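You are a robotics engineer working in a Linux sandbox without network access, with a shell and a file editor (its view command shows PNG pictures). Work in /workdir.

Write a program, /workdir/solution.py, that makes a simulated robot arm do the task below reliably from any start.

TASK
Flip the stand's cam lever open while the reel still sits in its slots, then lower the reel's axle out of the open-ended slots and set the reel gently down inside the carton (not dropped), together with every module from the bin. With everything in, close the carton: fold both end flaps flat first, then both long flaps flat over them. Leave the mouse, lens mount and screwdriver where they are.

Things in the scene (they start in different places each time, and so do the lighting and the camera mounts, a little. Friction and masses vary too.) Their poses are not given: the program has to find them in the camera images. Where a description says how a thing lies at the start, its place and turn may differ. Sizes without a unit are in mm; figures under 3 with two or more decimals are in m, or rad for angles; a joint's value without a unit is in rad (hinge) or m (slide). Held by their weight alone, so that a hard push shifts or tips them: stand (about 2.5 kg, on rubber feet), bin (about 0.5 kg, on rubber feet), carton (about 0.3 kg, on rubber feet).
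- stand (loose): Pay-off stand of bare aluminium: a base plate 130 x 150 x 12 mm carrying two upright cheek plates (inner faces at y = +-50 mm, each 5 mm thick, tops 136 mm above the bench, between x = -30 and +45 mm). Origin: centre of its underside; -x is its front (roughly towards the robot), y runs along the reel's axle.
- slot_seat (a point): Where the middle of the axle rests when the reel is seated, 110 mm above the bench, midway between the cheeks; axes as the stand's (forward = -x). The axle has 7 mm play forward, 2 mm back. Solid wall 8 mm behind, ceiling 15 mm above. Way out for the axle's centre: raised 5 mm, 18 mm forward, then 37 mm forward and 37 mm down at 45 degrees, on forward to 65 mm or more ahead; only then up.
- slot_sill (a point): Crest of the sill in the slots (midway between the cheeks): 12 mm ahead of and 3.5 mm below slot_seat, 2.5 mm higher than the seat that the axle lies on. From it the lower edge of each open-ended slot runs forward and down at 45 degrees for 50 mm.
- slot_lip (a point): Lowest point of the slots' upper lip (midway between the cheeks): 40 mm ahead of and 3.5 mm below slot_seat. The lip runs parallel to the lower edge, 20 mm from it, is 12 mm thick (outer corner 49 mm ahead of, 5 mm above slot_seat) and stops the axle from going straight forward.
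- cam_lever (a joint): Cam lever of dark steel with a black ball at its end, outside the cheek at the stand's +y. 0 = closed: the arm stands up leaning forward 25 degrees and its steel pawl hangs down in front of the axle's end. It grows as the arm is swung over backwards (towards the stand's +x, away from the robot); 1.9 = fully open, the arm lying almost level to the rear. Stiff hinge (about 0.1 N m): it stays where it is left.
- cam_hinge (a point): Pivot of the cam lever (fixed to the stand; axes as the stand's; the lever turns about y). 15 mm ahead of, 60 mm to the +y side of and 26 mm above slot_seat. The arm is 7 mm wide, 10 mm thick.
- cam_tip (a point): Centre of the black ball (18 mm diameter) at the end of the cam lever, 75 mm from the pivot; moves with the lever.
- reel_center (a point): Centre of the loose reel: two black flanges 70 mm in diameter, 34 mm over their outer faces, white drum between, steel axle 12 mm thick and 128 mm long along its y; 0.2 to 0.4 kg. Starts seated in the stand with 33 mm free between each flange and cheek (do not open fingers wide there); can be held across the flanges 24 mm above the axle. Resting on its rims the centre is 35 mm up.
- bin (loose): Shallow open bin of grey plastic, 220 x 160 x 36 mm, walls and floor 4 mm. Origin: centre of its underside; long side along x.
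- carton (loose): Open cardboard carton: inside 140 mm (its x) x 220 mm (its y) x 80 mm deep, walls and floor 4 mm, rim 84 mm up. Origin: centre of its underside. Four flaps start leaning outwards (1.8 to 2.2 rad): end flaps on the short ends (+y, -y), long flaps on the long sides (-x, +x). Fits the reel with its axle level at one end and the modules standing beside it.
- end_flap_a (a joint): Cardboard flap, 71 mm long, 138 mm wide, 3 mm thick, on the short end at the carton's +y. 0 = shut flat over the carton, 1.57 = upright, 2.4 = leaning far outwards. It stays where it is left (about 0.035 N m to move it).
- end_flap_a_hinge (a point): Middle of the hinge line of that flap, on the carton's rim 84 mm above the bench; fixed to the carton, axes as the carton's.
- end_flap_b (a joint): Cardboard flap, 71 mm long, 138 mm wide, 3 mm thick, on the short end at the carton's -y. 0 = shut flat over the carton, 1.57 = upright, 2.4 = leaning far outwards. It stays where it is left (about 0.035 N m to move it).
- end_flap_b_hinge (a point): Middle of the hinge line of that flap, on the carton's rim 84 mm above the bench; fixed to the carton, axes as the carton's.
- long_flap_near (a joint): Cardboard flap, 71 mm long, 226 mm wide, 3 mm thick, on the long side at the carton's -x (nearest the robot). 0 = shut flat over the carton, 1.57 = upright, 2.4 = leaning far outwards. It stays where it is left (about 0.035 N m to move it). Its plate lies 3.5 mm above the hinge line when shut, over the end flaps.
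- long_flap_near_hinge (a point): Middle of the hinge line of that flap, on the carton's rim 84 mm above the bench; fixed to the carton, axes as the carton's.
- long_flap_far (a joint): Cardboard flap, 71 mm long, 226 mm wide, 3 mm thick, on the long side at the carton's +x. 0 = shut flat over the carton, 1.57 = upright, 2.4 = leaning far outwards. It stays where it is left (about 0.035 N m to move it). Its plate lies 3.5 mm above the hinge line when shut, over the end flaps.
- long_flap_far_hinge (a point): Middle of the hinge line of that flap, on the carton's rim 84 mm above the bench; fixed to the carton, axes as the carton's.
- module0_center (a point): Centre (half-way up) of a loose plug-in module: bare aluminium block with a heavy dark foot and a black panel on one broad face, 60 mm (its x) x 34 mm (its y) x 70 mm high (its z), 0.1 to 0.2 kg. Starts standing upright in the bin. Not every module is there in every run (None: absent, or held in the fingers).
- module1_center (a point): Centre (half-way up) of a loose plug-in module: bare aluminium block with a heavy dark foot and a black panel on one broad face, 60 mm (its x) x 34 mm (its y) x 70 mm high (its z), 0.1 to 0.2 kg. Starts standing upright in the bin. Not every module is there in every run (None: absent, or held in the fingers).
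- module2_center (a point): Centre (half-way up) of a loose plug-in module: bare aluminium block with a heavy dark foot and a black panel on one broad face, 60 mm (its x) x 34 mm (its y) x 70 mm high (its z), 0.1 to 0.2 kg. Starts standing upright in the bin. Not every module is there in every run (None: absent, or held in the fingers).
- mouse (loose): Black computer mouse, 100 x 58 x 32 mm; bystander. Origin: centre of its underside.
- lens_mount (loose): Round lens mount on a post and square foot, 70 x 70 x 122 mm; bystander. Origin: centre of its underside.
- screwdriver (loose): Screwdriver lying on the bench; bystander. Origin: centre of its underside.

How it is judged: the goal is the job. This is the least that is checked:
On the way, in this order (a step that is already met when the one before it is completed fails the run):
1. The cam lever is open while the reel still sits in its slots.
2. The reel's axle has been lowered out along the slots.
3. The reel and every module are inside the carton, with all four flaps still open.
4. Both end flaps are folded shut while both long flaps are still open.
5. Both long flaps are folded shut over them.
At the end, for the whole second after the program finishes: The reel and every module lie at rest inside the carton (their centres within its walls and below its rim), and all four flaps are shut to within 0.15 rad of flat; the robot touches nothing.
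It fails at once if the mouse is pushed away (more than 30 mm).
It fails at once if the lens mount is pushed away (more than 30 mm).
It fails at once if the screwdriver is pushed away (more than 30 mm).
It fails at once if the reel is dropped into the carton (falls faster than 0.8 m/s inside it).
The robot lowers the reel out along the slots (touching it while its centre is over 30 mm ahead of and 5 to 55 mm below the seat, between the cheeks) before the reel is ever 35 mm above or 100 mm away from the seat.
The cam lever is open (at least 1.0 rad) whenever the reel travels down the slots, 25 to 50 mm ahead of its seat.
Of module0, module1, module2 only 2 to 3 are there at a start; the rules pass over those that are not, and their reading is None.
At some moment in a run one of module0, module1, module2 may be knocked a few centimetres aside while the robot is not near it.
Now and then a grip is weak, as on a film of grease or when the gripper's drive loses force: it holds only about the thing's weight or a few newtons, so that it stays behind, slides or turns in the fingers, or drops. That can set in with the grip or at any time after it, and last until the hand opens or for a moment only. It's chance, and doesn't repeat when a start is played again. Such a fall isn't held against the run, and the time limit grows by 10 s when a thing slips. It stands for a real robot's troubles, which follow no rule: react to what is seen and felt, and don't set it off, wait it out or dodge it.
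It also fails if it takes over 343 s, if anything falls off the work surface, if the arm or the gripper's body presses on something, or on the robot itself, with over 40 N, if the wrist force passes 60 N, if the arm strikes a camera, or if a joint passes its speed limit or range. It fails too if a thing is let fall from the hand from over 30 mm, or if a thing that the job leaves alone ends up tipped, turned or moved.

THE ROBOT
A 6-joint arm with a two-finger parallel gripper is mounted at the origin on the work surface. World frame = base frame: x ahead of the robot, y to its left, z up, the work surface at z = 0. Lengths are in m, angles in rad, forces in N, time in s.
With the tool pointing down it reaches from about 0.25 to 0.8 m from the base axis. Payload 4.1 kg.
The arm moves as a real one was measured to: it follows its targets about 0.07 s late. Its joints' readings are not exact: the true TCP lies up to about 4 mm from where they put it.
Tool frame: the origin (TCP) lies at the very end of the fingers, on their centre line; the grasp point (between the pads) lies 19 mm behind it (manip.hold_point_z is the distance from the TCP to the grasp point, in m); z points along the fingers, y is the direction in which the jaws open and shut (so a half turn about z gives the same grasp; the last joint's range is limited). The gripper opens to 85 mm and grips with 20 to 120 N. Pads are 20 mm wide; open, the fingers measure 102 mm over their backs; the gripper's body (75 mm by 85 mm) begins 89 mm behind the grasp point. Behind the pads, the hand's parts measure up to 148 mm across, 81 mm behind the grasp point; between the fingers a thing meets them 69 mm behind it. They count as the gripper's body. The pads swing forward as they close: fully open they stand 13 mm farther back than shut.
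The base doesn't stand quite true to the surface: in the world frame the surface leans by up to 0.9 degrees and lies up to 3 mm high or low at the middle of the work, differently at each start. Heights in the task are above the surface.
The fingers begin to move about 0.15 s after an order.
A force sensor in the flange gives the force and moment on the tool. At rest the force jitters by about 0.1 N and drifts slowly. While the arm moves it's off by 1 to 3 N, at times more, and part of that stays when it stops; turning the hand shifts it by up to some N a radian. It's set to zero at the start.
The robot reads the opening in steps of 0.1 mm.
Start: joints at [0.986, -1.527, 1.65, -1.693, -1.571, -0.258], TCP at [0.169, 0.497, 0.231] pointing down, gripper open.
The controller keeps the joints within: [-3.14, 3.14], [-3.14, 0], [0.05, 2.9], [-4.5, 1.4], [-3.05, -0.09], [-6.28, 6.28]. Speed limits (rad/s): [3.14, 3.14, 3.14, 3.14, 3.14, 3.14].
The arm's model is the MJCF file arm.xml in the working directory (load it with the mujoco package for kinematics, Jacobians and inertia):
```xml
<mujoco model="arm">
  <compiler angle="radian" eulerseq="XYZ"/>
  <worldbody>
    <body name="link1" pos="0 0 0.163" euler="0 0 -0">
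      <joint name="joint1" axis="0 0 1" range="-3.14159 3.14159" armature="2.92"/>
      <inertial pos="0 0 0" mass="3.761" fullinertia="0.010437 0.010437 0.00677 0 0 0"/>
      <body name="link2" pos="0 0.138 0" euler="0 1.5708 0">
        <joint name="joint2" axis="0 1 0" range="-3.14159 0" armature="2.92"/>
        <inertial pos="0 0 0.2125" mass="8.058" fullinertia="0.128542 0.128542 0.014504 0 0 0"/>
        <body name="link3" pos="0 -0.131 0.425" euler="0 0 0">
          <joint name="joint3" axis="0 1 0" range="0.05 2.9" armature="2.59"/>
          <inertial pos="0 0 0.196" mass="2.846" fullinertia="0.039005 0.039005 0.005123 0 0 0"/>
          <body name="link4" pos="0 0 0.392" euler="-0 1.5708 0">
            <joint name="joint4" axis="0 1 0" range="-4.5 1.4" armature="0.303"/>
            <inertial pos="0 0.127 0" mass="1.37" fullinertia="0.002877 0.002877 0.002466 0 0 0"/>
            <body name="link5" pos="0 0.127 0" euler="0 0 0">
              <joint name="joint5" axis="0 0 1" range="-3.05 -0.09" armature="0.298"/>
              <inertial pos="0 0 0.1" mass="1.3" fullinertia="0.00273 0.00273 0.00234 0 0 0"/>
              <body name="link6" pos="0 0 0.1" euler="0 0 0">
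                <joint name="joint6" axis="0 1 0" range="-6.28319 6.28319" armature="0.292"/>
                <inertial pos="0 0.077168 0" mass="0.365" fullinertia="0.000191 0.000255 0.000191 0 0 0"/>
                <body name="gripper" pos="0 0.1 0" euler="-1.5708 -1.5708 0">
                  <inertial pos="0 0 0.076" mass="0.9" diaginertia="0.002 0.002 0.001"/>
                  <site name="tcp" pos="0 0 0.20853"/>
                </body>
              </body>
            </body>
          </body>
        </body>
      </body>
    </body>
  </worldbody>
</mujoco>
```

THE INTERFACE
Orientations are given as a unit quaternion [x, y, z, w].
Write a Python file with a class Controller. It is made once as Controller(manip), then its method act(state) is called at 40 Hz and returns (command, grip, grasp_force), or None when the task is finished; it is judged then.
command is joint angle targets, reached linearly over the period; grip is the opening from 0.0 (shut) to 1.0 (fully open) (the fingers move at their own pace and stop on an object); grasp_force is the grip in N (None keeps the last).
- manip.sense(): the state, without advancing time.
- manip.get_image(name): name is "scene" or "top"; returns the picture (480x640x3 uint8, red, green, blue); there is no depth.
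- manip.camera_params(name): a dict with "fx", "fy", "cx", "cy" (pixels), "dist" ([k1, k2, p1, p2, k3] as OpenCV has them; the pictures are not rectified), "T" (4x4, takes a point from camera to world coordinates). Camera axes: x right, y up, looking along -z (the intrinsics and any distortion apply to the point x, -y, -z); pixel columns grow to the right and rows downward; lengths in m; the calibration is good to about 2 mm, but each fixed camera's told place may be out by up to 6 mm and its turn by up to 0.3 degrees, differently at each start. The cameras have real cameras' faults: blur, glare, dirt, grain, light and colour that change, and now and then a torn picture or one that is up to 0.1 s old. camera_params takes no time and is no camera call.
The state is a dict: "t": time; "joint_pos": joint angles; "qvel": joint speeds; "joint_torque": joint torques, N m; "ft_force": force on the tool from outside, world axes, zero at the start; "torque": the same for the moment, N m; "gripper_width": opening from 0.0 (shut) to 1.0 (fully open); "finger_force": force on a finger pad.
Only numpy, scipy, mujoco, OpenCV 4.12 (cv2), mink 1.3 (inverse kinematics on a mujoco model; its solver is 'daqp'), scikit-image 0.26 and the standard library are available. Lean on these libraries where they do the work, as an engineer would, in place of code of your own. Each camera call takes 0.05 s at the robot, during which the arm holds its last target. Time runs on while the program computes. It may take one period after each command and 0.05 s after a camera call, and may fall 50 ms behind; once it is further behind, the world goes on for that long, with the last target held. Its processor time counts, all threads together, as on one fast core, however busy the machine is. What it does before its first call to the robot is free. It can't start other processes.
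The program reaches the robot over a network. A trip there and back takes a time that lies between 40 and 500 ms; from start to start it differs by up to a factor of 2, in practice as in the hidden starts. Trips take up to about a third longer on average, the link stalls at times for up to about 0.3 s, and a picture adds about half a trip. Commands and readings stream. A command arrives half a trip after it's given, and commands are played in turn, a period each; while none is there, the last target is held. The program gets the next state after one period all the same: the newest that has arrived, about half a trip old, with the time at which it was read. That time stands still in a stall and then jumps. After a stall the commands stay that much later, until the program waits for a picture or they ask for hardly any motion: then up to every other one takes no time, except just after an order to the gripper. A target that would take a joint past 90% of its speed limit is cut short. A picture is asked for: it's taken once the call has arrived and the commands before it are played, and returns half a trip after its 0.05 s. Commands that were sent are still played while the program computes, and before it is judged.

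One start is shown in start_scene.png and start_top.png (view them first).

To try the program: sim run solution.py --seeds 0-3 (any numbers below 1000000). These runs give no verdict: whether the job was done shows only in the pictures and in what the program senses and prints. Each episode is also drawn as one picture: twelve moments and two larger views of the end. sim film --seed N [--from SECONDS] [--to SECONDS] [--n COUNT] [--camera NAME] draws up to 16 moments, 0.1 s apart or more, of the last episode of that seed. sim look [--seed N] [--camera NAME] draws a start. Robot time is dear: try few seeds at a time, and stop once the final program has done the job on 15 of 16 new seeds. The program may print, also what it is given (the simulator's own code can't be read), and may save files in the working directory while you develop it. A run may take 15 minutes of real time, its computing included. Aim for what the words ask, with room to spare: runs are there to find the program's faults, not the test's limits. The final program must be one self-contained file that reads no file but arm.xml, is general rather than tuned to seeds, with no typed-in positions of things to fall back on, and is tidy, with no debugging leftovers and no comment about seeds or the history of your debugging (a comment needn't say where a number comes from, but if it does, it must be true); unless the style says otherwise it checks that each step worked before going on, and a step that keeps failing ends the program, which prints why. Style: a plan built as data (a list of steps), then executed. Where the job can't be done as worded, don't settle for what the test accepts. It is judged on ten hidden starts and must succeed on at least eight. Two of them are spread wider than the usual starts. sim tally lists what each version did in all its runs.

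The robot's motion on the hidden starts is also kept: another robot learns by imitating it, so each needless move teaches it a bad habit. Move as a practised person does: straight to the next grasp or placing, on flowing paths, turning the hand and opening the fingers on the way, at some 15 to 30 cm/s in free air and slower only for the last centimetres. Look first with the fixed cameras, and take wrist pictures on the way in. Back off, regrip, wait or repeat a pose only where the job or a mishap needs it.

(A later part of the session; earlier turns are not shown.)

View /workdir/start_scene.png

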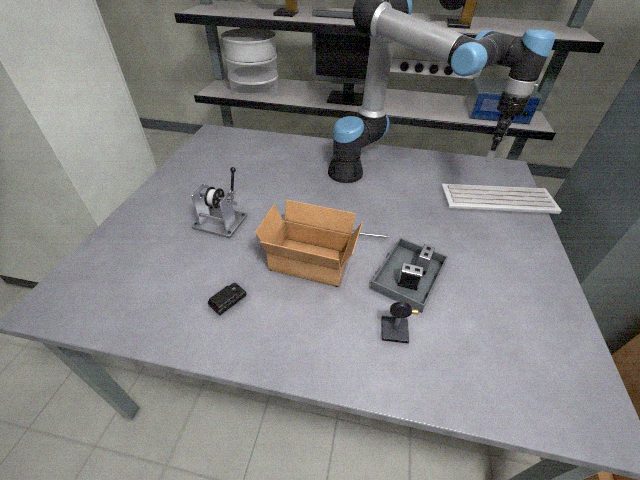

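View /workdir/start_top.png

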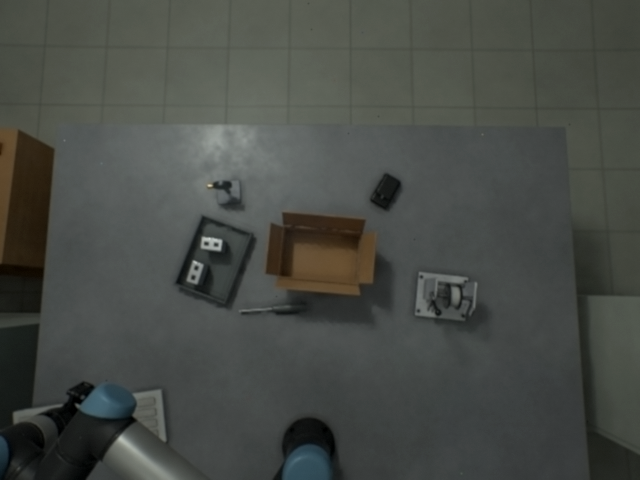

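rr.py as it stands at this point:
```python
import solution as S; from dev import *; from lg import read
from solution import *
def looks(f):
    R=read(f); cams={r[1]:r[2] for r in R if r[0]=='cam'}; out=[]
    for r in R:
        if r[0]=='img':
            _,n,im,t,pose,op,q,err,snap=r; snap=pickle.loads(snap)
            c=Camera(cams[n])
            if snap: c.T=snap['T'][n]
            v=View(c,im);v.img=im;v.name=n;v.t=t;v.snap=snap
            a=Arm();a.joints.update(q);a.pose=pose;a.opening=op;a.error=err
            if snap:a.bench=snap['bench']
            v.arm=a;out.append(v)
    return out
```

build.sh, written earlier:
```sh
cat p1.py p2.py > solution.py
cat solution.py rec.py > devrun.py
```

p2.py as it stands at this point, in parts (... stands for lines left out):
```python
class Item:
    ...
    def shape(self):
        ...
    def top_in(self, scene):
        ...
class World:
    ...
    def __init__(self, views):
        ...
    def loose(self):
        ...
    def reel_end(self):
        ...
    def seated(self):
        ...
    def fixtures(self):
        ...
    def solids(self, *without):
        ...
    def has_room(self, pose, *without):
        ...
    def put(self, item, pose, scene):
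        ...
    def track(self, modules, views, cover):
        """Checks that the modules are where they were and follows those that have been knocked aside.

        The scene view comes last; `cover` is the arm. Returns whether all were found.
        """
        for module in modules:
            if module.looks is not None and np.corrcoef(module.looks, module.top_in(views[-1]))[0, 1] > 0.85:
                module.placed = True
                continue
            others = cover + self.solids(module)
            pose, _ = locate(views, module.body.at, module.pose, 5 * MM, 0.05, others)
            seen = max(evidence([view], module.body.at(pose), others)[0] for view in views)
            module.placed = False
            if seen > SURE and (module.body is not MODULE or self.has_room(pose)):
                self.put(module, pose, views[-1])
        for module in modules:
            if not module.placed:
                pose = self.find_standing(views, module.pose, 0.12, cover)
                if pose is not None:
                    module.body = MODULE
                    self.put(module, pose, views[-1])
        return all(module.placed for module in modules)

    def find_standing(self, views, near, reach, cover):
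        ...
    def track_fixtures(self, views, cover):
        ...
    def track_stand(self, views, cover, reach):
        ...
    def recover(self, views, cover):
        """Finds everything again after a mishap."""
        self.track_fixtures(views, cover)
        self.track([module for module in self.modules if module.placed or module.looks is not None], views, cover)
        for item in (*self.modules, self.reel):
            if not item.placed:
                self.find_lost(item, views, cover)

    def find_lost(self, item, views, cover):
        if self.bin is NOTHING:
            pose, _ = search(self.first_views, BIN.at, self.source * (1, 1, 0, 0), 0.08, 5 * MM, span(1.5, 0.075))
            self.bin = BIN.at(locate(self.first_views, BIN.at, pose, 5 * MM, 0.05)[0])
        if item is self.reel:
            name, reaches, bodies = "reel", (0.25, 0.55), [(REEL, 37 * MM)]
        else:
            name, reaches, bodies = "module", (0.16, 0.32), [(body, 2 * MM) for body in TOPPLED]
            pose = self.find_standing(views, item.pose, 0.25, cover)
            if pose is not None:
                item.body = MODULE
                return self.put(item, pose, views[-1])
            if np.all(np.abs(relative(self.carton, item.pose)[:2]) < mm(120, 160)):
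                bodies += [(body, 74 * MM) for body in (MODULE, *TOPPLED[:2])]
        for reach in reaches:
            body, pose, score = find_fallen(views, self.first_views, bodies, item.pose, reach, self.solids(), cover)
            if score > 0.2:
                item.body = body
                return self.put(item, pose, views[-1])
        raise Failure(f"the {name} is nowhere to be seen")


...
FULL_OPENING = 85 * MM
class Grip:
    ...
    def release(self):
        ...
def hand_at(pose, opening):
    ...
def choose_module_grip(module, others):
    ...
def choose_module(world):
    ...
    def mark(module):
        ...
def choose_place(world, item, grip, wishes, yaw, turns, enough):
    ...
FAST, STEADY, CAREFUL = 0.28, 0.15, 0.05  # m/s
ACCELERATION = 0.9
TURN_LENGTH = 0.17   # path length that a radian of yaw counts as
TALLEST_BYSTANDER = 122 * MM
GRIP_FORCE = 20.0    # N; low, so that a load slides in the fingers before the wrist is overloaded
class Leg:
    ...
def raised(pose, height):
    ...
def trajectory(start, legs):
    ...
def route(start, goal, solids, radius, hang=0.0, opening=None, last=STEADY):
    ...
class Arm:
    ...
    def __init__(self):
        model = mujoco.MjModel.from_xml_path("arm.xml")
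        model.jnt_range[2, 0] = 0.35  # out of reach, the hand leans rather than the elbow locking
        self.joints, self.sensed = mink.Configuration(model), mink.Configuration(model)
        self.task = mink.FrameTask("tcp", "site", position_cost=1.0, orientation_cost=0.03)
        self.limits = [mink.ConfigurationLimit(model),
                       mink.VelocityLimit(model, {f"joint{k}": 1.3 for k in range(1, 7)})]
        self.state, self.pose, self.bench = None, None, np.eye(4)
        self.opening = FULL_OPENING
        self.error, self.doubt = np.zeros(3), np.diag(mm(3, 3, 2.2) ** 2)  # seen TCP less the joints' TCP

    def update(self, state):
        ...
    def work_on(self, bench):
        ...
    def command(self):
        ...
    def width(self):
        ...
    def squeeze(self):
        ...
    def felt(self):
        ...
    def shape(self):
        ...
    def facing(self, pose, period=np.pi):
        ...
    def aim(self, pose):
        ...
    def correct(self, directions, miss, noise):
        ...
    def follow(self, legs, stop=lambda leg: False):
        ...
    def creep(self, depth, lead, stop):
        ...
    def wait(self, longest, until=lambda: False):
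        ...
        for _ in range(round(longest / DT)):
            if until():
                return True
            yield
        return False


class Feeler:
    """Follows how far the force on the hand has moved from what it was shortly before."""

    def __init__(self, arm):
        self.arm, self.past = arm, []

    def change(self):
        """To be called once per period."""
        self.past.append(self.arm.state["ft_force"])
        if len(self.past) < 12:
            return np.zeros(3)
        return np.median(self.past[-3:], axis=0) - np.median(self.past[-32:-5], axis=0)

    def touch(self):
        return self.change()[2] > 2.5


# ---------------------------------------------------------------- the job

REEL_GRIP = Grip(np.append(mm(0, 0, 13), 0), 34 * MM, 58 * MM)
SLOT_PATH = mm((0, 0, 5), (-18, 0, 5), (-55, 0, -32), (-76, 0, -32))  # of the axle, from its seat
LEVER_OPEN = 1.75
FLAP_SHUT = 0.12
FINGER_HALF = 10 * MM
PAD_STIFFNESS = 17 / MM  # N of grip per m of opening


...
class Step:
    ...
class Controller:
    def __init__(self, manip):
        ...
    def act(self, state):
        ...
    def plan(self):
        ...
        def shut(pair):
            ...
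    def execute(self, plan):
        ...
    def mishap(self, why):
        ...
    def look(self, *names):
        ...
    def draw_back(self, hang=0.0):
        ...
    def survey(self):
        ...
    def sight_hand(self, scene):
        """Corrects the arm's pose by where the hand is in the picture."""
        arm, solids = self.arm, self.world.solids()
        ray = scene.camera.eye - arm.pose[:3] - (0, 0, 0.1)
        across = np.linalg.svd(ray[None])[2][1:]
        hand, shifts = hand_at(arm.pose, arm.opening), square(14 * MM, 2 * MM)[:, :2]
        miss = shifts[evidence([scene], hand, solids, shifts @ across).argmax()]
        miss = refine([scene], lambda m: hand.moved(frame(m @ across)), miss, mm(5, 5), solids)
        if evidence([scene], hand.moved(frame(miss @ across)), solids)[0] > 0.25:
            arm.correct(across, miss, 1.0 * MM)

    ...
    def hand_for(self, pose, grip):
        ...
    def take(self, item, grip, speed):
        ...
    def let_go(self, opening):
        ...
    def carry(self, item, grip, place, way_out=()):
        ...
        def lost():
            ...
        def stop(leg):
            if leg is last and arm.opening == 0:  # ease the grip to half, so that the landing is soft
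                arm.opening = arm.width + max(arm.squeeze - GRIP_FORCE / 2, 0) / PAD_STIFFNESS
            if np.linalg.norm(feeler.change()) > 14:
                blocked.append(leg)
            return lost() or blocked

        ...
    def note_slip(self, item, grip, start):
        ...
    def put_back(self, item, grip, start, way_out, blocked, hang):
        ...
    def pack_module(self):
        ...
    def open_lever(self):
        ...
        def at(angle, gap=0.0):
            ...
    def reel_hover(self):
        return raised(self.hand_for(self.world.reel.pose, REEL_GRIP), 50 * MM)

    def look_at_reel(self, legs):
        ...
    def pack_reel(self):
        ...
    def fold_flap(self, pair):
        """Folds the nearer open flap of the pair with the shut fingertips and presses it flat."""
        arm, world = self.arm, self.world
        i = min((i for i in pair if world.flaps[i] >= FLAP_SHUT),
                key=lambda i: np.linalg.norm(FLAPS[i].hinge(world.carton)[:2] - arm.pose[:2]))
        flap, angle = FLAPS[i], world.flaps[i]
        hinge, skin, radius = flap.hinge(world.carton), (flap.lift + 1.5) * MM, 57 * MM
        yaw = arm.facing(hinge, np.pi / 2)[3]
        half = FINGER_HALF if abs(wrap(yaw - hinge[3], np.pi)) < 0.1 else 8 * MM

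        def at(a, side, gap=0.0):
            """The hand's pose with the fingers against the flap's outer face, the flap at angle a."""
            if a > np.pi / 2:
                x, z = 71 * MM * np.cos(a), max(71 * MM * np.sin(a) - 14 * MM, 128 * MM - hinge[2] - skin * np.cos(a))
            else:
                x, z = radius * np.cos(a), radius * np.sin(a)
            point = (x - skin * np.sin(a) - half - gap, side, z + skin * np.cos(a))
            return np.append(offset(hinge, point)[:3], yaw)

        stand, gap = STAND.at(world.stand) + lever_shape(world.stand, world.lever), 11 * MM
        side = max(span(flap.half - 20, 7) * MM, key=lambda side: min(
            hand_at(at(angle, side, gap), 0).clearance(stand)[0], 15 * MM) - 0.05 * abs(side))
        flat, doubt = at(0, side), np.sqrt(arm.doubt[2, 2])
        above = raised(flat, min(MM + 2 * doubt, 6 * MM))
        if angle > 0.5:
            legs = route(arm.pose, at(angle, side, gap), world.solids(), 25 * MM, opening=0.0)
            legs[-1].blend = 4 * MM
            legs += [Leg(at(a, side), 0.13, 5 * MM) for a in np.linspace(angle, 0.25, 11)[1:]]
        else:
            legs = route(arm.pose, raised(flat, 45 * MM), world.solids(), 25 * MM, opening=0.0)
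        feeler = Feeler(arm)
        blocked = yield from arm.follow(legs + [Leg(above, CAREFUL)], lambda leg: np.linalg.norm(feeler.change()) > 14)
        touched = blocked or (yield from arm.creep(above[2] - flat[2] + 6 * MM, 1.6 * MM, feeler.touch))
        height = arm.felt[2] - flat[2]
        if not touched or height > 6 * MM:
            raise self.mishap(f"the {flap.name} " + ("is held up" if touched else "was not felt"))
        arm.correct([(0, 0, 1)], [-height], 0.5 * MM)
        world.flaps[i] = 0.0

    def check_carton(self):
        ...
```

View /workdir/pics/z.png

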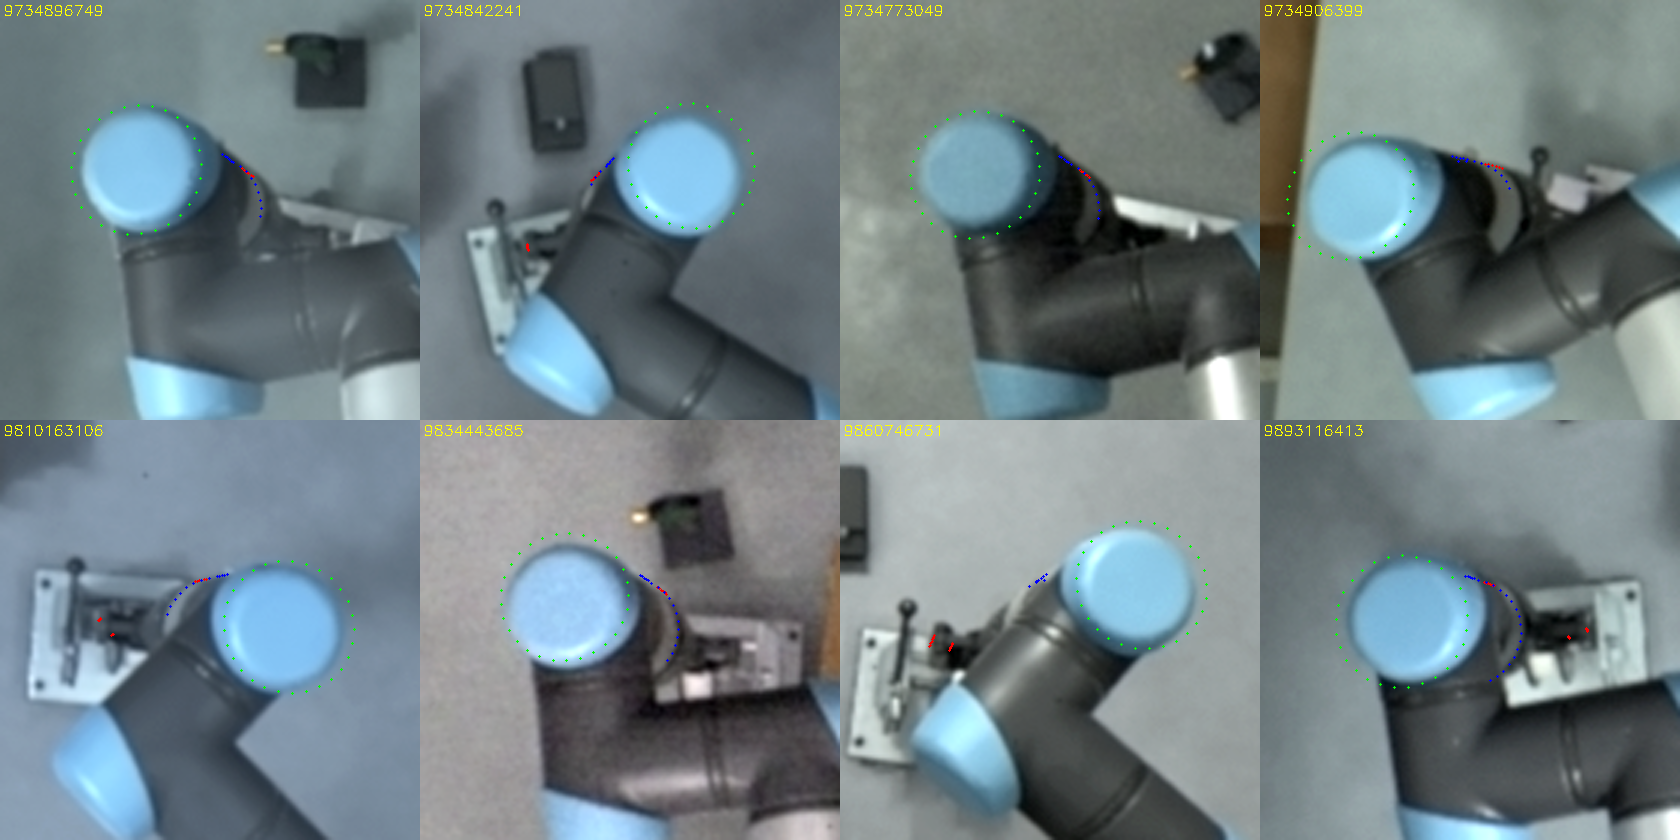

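```bash
cd /workdir; cat > t13.py <<'E'
from rr import *
import sys
np.set_printoptions(precision=1,suppress=True,linewidth=200)
def cap(v,P):
    c=v.camera.project(P); r=v.camera.focal[0]*.04/np.linalg.norm(v.camera.eye-P)
    g=np.dstack(np.meshgrid(span(1.6*r,.5),span(1.6*r,.5)))
    b=-sample(v.warmth,c+g); d=np.linalg.norm(g,axis=2)/r
    lo,hi=np.median(b[d>1.4]),np.median(b[d<.6])
    m=np.uint8(b>(lo+hi)/2)
    k=max(cv2.findContours(m,0,1)[0],key=cv2.contourArea)
    M=cv2.moments(k); return c+(np.array([M['m10'],M['m01']])/M['m00']-(len(g)-1)/2)*.5, np.sqrt(M['m00']/np.pi)*.5/r,hi-lo
if __name__=='__main__':
 for f in '9290700369 9734896749 9734842241 9734773049 9734906399 9810163106 9834443685 9860746731 9893116413'.split():
  for v in looks(f):
    if v.name=='top' and v.snap and .05<v.arm.opening<.06:
        P=v.arm.pose[:3]+[0,0,.2085+.1+.038]
        px,r,con=cap(v,P)
        J=np.array([v.camera.project(P+e*MM)-v.camera.project(P) for e in np.eye(3)]).T
        print(f,v.arm.pose*1e3,'miss',np.linalg.solve(J[:,:2],px-v.camera.project(P)),'err',v.arm.error*1e3,'%.2f %.2f'%(r,con), v.snap['bench'][2]*[57.3,57.3,0,1e3]);break
E
python t13.py
```

```text
9290700369 [ 522.7 -393.4  172.    28.7] miss [2.1 5. ] err [-2.6 -2.8  1.7] 1.14 0.38 [ 0. -0.  0. -1.]
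9734896749 [ 575.4  246.   173.  -220.1] miss [ 1.7 -6.7] err [-2.8  2.9  0.9] 1.06 0.36 [0.1 0.4 0.  1.2]
9734842241 [ 589.5 -224.   173.   200. ] miss [-5.   6.3] err [-1.2  1.8  1.6] 1.06 0.38 [ 0.   0.1  0.  -1. ]
9734773049 [ 554.2  290.8  173.  -195.7] miss [ 1.  -5.4] err [-0.9  4.7 -2. ] 1.09 0.37 [ 0.1  0.7  0.  -0.8]
9734906399 [ 481.1  431.9  173.  -217.1] miss [ -0.3 -11.3] err [-2.7  4.1 -0.2] 1.19 0.40 [-0.1  0.1  0.   1.2]
9810163106 [ 430.8 -263.7  173.  -104.7] miss [-1.   5.7] err [-1.2 -1.   0.8] 1.09 0.35 [-0.1  0.6  0.   0.6]
9834443685 [581.1 213.8 173.  -66.3] miss [-5.9 -2.5] err [ 0.  -0.3  0.2] 1.05 0.41 [-0.  -0.   0.   0.1]
9860746731 [ 576.8 -332.9  173.  -119. ] miss [-3.2  4.2] err [-2.2 -0.6  1.5] 1.06 0.40 [ 0.   0.2  0.  -0.1]
9893116413 [485.4 244.9 173.   94.2] miss [ 1.8 -6.1] err [-1.7  0.1  1.6] 1.10 0.39 [ 0.  -0.1  0.  -1.2]
```

```bash
cd /workdir; cat > t14.py <<'E'
from rr import *
np.set_printoptions(precision=1,suppress=True,linewidth=200)
L=[];D=[]
for f in '9290700369 9734896749 9734842241 9734773049 9734906399 9810163106 9834443685 9860746731 9893116413'.split():
  for k,v in enumerate(x for x in looks(f) if x.name=='scene' and x.snap and x.arm.opening>.05 and x.arm.pose[2]<.18):
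    a=v.arm; ray=v.camera.eye-a.pose[:3]-(0,0,.1); side=np.cross((0,0,1),ray);side/=np.linalg.norm(side);up=np.cross(ray,side);up/=np.linalg.norm(up)
    ac=np.array([side,up]);hand=hand_at(a.pose-[*a.error,0],a.opening);sh=square(.014,.002)[:,:2]
    m=sh[evidence([v],hand,NOTHING,sh@ac).argmax()];m=refine([v],lambda m:hand.moved(frame(m@ac)),m,mm(5,5))
    z=(hand.edges[:,2]-a.pose[2]+a.error[2])*1e3;o=[]
    for sel in (z<sorted(z)[0]+.5,(z>80)&(z<155),(z>214)&(z<216)):
        h=Shape(hand.edges[sel],hand.frames,hand.halves)
        o.append(refine([v],lambda m:h.moved(frame(m@ac)),m,mm(0,5))[1]-m[1])
    D.append(np.array([*m,*o])*1e3);print(f,a.pose[:3]*1e3,D[-1])
    if k==0:L.append(draw(S,v,hand.moved(frame(m@ac)),a.pose+[0,0,.11,0],r=55,k=5,txt=f))
print(np.median(D,0),np.std(D,0));tile(L[:6],3)
E
python t14.py
```

View /workdir/pics/z.png

```text
9290700369 [346.2 372.9 106. ] [-3.9  1.7 -0.1 -1.3 -0. ]
9290700369 [416.1 371.2 106. ] [-3.5  2.5 -0.3  1.7 -0.1]
9290700369 [ 522.7 -393.4  172. ] [  1.    1.4  -0.  -13.2   0.1]
9734896749 [ 440.1 -360.9  104. ] [ 3.8  0.6  0.7  2.6 -0.1]
9734896749 [ 494.4 -366.7  104. ] [ 4.5  0.6  0.4  6.8 -0.2]
9734896749 [ 558.6 -378.3  104. ] [ 4.3  0.9 -0.5 26.3  0.1]
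9734896749 [575.4 246.  173. ] [-0.8  2.4  0.  -1.5  0.1]
9734842241 [373.1 342.2 104. ] [ 1.6  1.9  0.2  0.6 -0.1]
9734842241 [424.9 370.2 104. ] [ 1.7  2.1  0.1 10.4 -0. ]
9734842241 [424.9 370.2 104. ] [ 1.8  2.3 -0.2 15.6  0. ]
9734842241 [489.9 391.4 104. ] [ 1.4  2.3 -0.1 -3.   0. ]
9734842241 [ 589.5 -224.   173. ] [ 4.  -0.7 -1.1 -0.1  0.1]
9734842241 [621.3 243.5 142. ] [ 2.4  1.6 -0.1  0.  -0. ]
9734842241 [621.3 243.5 142. ] [ 2.3  1.8  0.   0.7 -0.1]
9734842241 [621.3 243.5 142. ] [ 2.3  1.6 -0.1 -0.  -0.1]
9734842241 [621.3 243.5 142. ] [ 2.3  1.6 -0.1 -0.2 -0.1]
9734842241 [621.3 243.5 142. ] [ 2.3  1.6  0.  -0.  -0. ]
9734842241 [621.3 243.5 142. ] [ 2.3  1.6 -0.1 -0.  -0.1]
9734773049 [ 418.4 -388.1  104. ] [ 4.7 -2.6 -0.1  5.4  0.1]
9734773049 [ 501.8 -401.3  104. ] [ 4.5 -2.9 -0.3 33.6  0.3]
9734773049 [554.2 290.8 173. ] [ 0.3  1.5  0.1 -0.5  0.1]
9734906399 [ 431.2 -381.9  104. ] [ 3.4  0.6 -0.8  6.1  0.3]
9734906399 [ 491.2 -362.7  104. ] [ 5.3 -0.3  0.7  6.9 -0.5]
9734906399 [ 547.  -357.1  104. ] [ 4.9 -0.2 -0.1 13.6 -0.2]
9734906399 [481.1 431.9 173. ] [-1.4  2.4  0.   0.8 -0. ]
9810163106 [484.8 304.9 104. ] [-2.1  1.2 -0.  16.3  0. ]
9810163106 [540.9 311.5 104. ] [-1.9  1.1  0.4 24.4 -0.2]
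9810163106 [612. 292. 104.] [-1.1  1.2  0.4 14.  -0.3]
9810163106 [ 430.8 -263.7  173. ] [  0.9   2.5  -0.6 -10.4   0.2]
9834443685 [ 454.9 -318.6  104. ] [-0.1  0.4 -0.7 29.8  0.3]
9834443685 [ 512.2 -346.4  104. ] [-0.   0.2 -1.1 21.7  0.3]
9834443685 [ 582.4 -321.9  104. ] [-0.4  0.3 -0.8 -8.6  0.4]
9834443685 [581.1 213.8 173. ] [-0.6  2.3 -0.5 -2.3  0.3]
9860746731 [467.1 348.1 104. ] [-1.2  2.6 -1.3 17.1  0.1]
9860746731 [554.7 359.  104. ] [-1.3  2.2 -3.7  2.8  0.1]
9860746731 [ 576.8 -332.9  173. ] [  3.    1.3  -1.8 -19.6   0.2]
9893116413 [ 439.3 -367.   104. ] [ 0.3  0.4  0.1 -9.9 -0.1]
9893116413 [ 537.7 -371.9  104. ] [ 0.7  0.4  0.1 28.2  0.1]
9893116413 [ 542.1 -320.   104. ] [ 0.1  2.2 -1.4 32.4  0.5]
9893116413 [485.4 244.9 173. ] [-0.1 -1.  -0.7  8.4  0. ]
[ 1.2  1.4 -0.1  2.2  0. ] [ 2.3  1.3  0.8 12.6  0.2]
```

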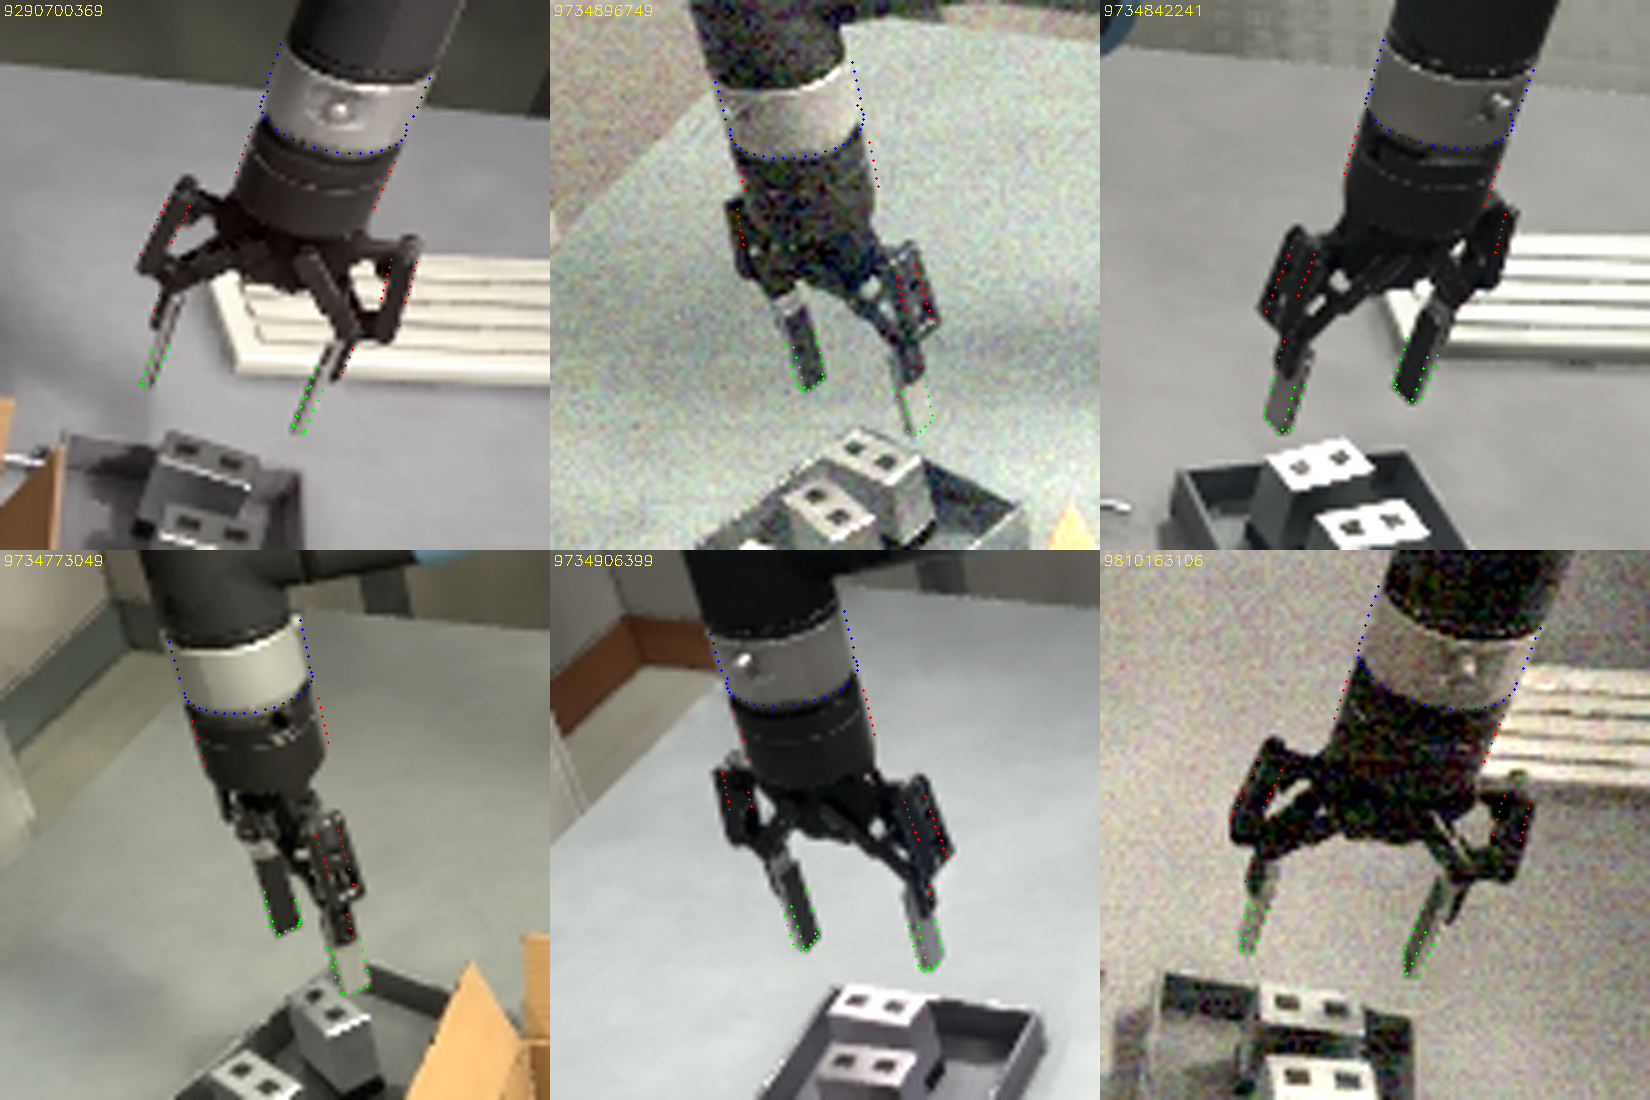

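```bash
cd /workdir; cat > t15.py <<'E'
from rr import *
import sys
np.set_printoptions(precision=2,suppress=True,linewidth=200)
V=looks(sys.argv[1]);L=[]
t0,t1=float(sys.argv[2]),float(sys.argv[3])
for k,v in enumerate(V):
    if v.snap and t0<=v.t<=t1:
        s=v.snap; sh=join(MODULE.at(p) for p,_ in s['mods'])+REEL.at(s['reel'])
        im=v.img[...,::-1].copy(); im=cv2.resize(im[100:400,100:560],None,fx=2,fy=2,interpolation=cv2.INTER_CUBIC)
        for p in v.camera.project(v.visible(sh,NOTHING)[1]): cv2.circle(im,tuple(np.rint((p-100+.5)*2-.5).astype(int)),1,(0,255,0),-1)
        cv2.putText(im,'%.1f'%v.t,(5,20),0,.7,(0,255,255),2);L.append(im)
        print(v.t,v.name,[(p*1e3,k) for p,k in s['mods']])
tile(L,2)
E
python t15.py 9893116413 15 22
```

View /workdir/pics/z.png

```text
15.9583 scene [(array([ 545.59, -131.79,    4.  , 1519.04]), True), (array([ 537.68, -371.86,    4.  , 1743.55]), np.False_)]
18.25 top [(array([ 545.59, -131.79,    4.  , 1519.04]), True), (array([ 537.68, -371.86,    4.  , 1743.55]), np.False_)]
18.25 scene [(array([ 545.59, -131.79,    4.  , 1519.04]), True), (array([ 537.68, -371.86,    4.  , 1743.55]), np.False_)]
21.5 scene [(array([ 546.08, -132.64,    4.  , 1498.47]), np.True_), (array([ 542.13, -320.05,    4.  , 1658.28]), np.False_)]
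```

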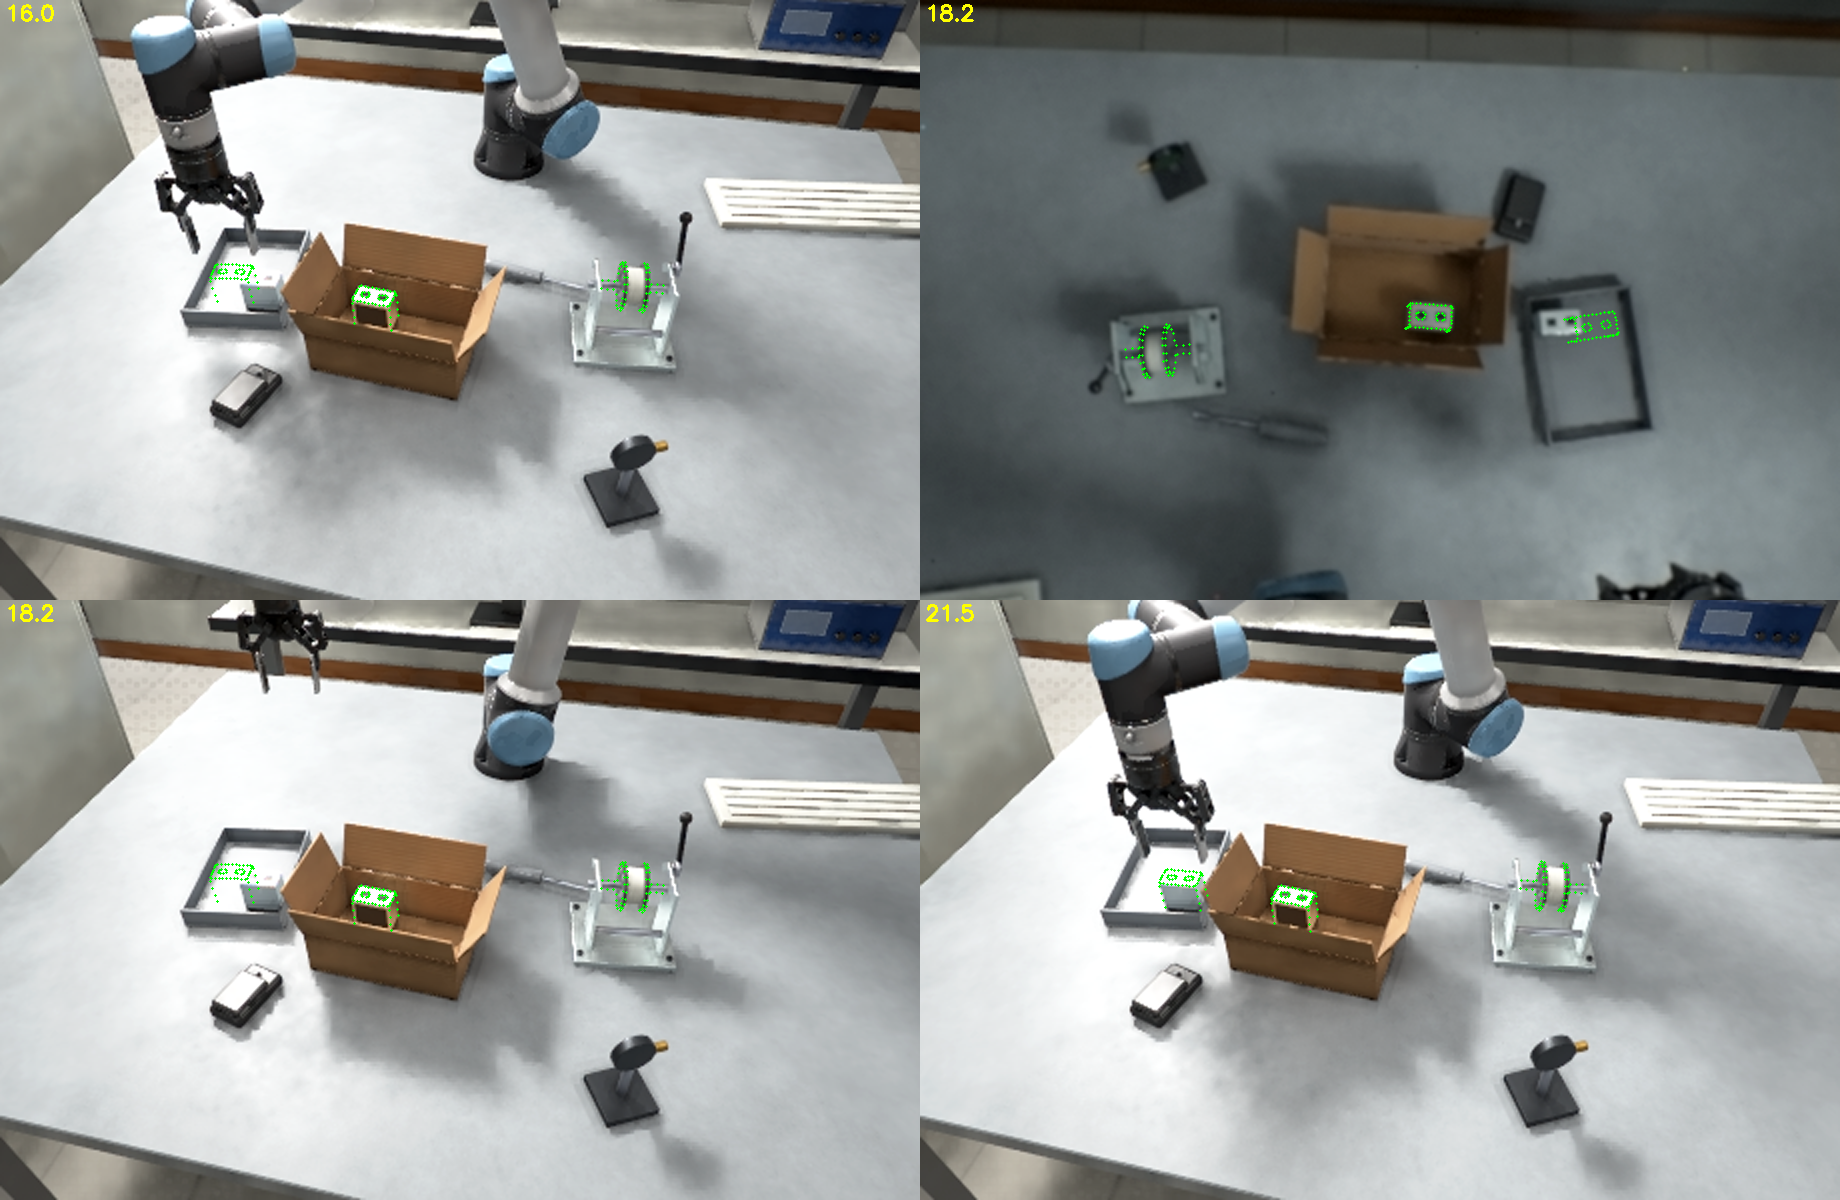

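```bash
cd /workdir; python - <<'E'
s=open('p2.py').read()
a=s.index("class Feeler:");b=s.index("# ---------------------------------------------------------------- the job")
s=s[:a]+'''class Feeler:
    """Compares the force on the hand with what it was shortly before; ask it once per period."""

    def __init__(self, arm):
        self.arm, self.past = arm, []

    def forces(self):
        self.past.append(self.arm.state["ft_force"])
        before = self.past[-32:-5] if len(self.past) > 11 else self.past[-3:]
        return np.median(self.past[-3:], axis=0), np.median(before, axis=0)

    def touch(self):
        now, before = self.forces()
        return now[2] - before[2] > 2.5

    def bump(self):
        now, before = self.forces()
        return np.linalg.norm(now) - np.linalg.norm(before) > 11


'''+s[b:]
s=s.replace("np.linalg.norm(feeler.change()) > 14","feeler.bump()")
s=s.replace("np.diag(mm(3, 3, 2.2) ** 2)","np.diag(mm(3.5, 3, 3) ** 2)").replace("arm.correct(across, miss, 1.0 * MM)","arm.correct(across, miss, 1.2 * MM)")
s=s.replace('''        flat, doubt = at(0, side), np.sqrt(arm.doubt[2, 2])
        above = raised(flat, min(MM + 2 * doubt, 6 * MM))
''','''        flat, doubt = at(0, side), 3.5 * np.sqrt(arm.doubt[2, 2])
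        above = raised(flat, doubt)
''')
s=s.replace("arm.creep(above[2] - flat[2] + 6 * MM, 1.6 * MM","arm.creep(2 * doubt + 4 * MM, 1.8 * MM").replace("height > 6 * MM:","abs(height) > doubt + 3 * MM:")
s=s.replace("mm(0, 0, 13), 0)","mm(0, 0, 15), 0)").replace("REEL_GRIP), 50 * MM)","REEL_GRIP), 48 * MM)")
s=s.replace('''            others = cover + self.solids(module)
            pose, _ = locate(''','''            others = cover + self.solids(module)
            if module.packed and max(len(view.visible(module.shape, others)[0]) for view in views) < 32:
                continue
            pose, _ = locate(''')
s=s.replace('''        self.track([module for module in self.modules if module.placed or module.looks is not None], views, cover)
        for item''','''        if self.reel.packed and self.flaps.min() < 1:
            return
        self.track([module for module in self.modules if module.placed or module.looks is not None], views, cover)
        for item''')
s=s.replace('''        raise Failure(f"the {name} is nowhere to be seen")''','''        if not item.packed:
            raise Failure(f"the {name} is nowhere to be seen")
        item.placed = True  # it cannot have left the carton''')
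open('p2.py','w').write(s)
E
sh build.sh; time sim run devrun.py --seeds 0,2,6,9-13 2>&1 | cut -c1-200
```

```text
seed 0: ran (65.03 s, 1.12 s of it while the program computed)
  peaks (forces smoothed over 0.04 s; joint_speed as a share of its limit): {'wrist_N': 19.51, 'joint_speed': 0.48}
  printed:
    runs/155617544
      5.4 miss [3.9 1. ] err [-2.3  2.8  0.1]
      13.6 miss [0.5 1.2] err [-3.1  3.   0.7]
    15.9 s, pack the modules: it stayed behind
      16.5 miss [-0.1  0. ] err [-3.1  3.   0.7]
      24.6 miss [-0.8  1.4] err [-3.5  2.2  1.7]
      35.8 miss [-2.4 -1.1] err [-4.4  0.2 -0.2]
      48.4 miss [-3.9] err [-6.7  0.4 -4. ]
      51.9 miss [0.1] err [-6.7  0.4 -3.9]
      55.1 miss [-0.1] err [-6.7  0.4 -4.1]
      58.3 miss [0.] err [-6.7  0.4 -4. ]
    59.1 s, check the shut carton: a long flap stands open
      62.5 miss [-0.1] err [-6.7  0.4 -4.1]
    Done: the carton is packed and shut.
seed 2: ran (57.72 s, 1.28 s of it while the program computed)
  peaks (forces smoothed over 0.04 s; joint_speed as a share of its limit): {'wrist_N': 22.16, 'joint_speed': 0.53}
  printed:
    runs/155592160
      5.2 miss [ 5.2 -1.8] err [-1.5  4.2 -2.1]
      14.0 miss [-0.  -0.4] err [-1.3  4.3 -2.3]
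      25.0 miss [-3.5  2.4] err [-4.5  1.6 -2. ]
      38.7 miss [-0.1] err [-4.5  1.6 -2.1]
      42.1 miss [-0.3] err [-4.6  1.6 -2.4]
      45.6 miss [0.3] err [-4.6  1.6 -2.1]
      48.6 miss [-0.3] err [-4.6  1.6 -2.4]
    49.5 s, check the shut carton: a long flap stands open
      52.2 miss [0.1] err [-4.6  1.6 -2.3]
    53.0 s, check the shut carton: a long flap stands open
      55.3 miss [0.1] err [-4.6  1.6 -2.2]
    56.1 s, check the shut carton: a long flap stands open
    Stopped: could not check the shut carton: a long flap stands open.
seed 6: ran (55.38 s, 1.11 s of it while the program computed)
  peaks (forces smoothed over 0.04 s; joint_speed as a share of its limit): {'wrist_N': 18.82, 'joint_speed': 0.42}
  printed:
    runs/155581937
      5.2 miss [-0.3  0.2] err [ 0.  -0.2  0.2]
      12.9 miss [ 0.2 -0.3] err [ 0.1 -0.1 -0. ]
      21.0 miss [-0.5  0.7] err [-0.2 -0.5  0.5]
      31.1 miss [0.1 1.9] err [-1.  -0.4  1.8]
      43.0 miss [-7.2] err [-5.3 -0.3 -5.2]
      46.7 miss [0.] err [-5.3 -0.3 -5.2]
      50.0 miss [0.1] err [-5.3 -0.3 -5.1]
      52.9 miss [-0.4] err [-5.3 -0.3 -5.4]
    Done: the carton is packed and shut.
seed 9: ran (49.73 s, 1.14 s of it while the program computed)
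  peaks (forces smoothed over 0.04 s; joint_speed as a share of its limit): {'wrist_N': 20.11, 'joint_speed': 0.49}
  printed:
    runs/155581953
      3.6 miss [0.5 1.2] err [-0.6  0.6  0.8]
      12.3 miss [0.  0.3] err [-0.8  0.6  1. ]
      23.1 miss [ 3.4 -4.2] err [-2.4  2.7 -3.7]
      37.4 miss [1.8] err [-1.6  3.1 -2. ]
      41.1 miss [1.1] err [-1.6  3.1 -1. ]
      44.3 miss [-0.3] err [-1.6  3.1 -1.2]
      47.3 miss [-0.4] err [-1.6  3.1 -1.5]
    Done: the carton is packed and shut.
seed 10: ran (50.67 s, 1.2 s of it while the program computed)
  peaks (forces smoothed over 0.04 s; joint_speed as a share of its limit): {'wrist_N': 21.73, 'joint_speed': 0.48}
  printed:
    runs/230388660
      5.4 miss [ 3.7 -0.6] err [-1.6  2.8 -1.1]
      14.2 miss [2.7 1. ] err [-3.2  4.5 -0.9]
      24.9 miss [-1.7 -0.7] err [-3.9  3.1 -2.1]
      37.9 miss [-2.6] err [-5.3  3.3 -4.6]
      41.4 miss [-0.4] err [-5.4  3.3 -5. ]
      44.8 miss [-0.1] err [-5.4  3.3 -5. ]
      48.1 miss [0.4] err [-5.4  3.3 -4.7]
    Done: the carton is packed and shut.
seed 11: ran (49.57 s, 1.22 s of it while the program computed)
  peaks (forces smoothed over 0.04 s; joint_speed as a share of its limit): {'wrist_N': 17.84, 'joint_speed': 0.47}
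  printed:
    runs/236554019
      4.9 miss [1.3 4.4] err [-2.8  0.5  3. ]
      13.6 miss [0.1 0.4] err [-3.1  0.5  3.2]
      24.6 miss [-4.  1.] err [-5.6 -2.9  2.5]
      37.2 miss [-3.4] err [-7.8 -2.9 -0.8]
      40.6 miss [-0.8] err [-7.9 -2.9 -1.5]
      44.0 miss [0.4] err [-7.9 -2.9 -1.1]
      47.1 miss [-0.3] err [-7.9 -2.9 -1.3]
    Done: the carton is packed and shut.
seed 12: stopped at 15.82 s: the force at the wrist passed 60 N (15.82 s, 0.86 s of it while the program computed)
  peaks (forces smoothed over 0.04 s; joint_speed as a share of its limit): {'wrist_N': 62.04, 'joint_speed': 0.23}
  printed:
    runs/250486627
      3.1 miss [ 0.1 -1. ] err [ 0.6 -0.  -0.7]
      11.2 miss [-0.9 -0.2] err [ 0.5 -0.7 -0.9]
seed 13: ran (57.75 s, 0.93 s of it while the program computed)
  peaks (forces smoothed over 0.04 s; joint_speed as a share of its limit): {'wrist_N': 21.24, 'joint_speed': 0.3}
  printed:
    runs/271329393
      3.2 miss [0.1 0. ] err [0.  0.1 0. ]
      11.8 miss [0.1 0.7] err [-0.3  0.2  0.5]
      19.9 miss [0.6 0.5] err [-0.5  0.7  0.7]
      31.3 miss [ 4.9 -0.4] err [-4.4  3.2 -1.5]
      45.0 miss [-1.4] err [-5.   2.8 -2.9]
      48.4 miss [-0.4] err [-5.   2.8 -3.3]
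      51.8 miss [-0.] err [-5.   2.8 -3.3]
      55.2 miss [0.3] err [-5.   2.8 -3. ]
    Done: the carton is packed and shut.
seed 0 drawn, picture: /workdir/pics/film_45_0.png
seed 2 drawn, picture: /workdir/pics/film_45_2.png
seed 6 drawn, picture: /workdir/pics/film_45_6.png
seed 9 drawn, picture: /workdir/pics/film_45_9.png
seed 10 drawn, picture: /workdir/pics/film_45_10.png
seed 11 drawn, picture: /workdir/pics/film_45_11.png
seed 12 drawn, picture: /workdir/pics/film_45_12.png
seed 13 drawn, picture: /workdir/pics/film_45_13.png
8 run

real	4m22.708s
user	0m0.044s
sys	0m0.009s
```

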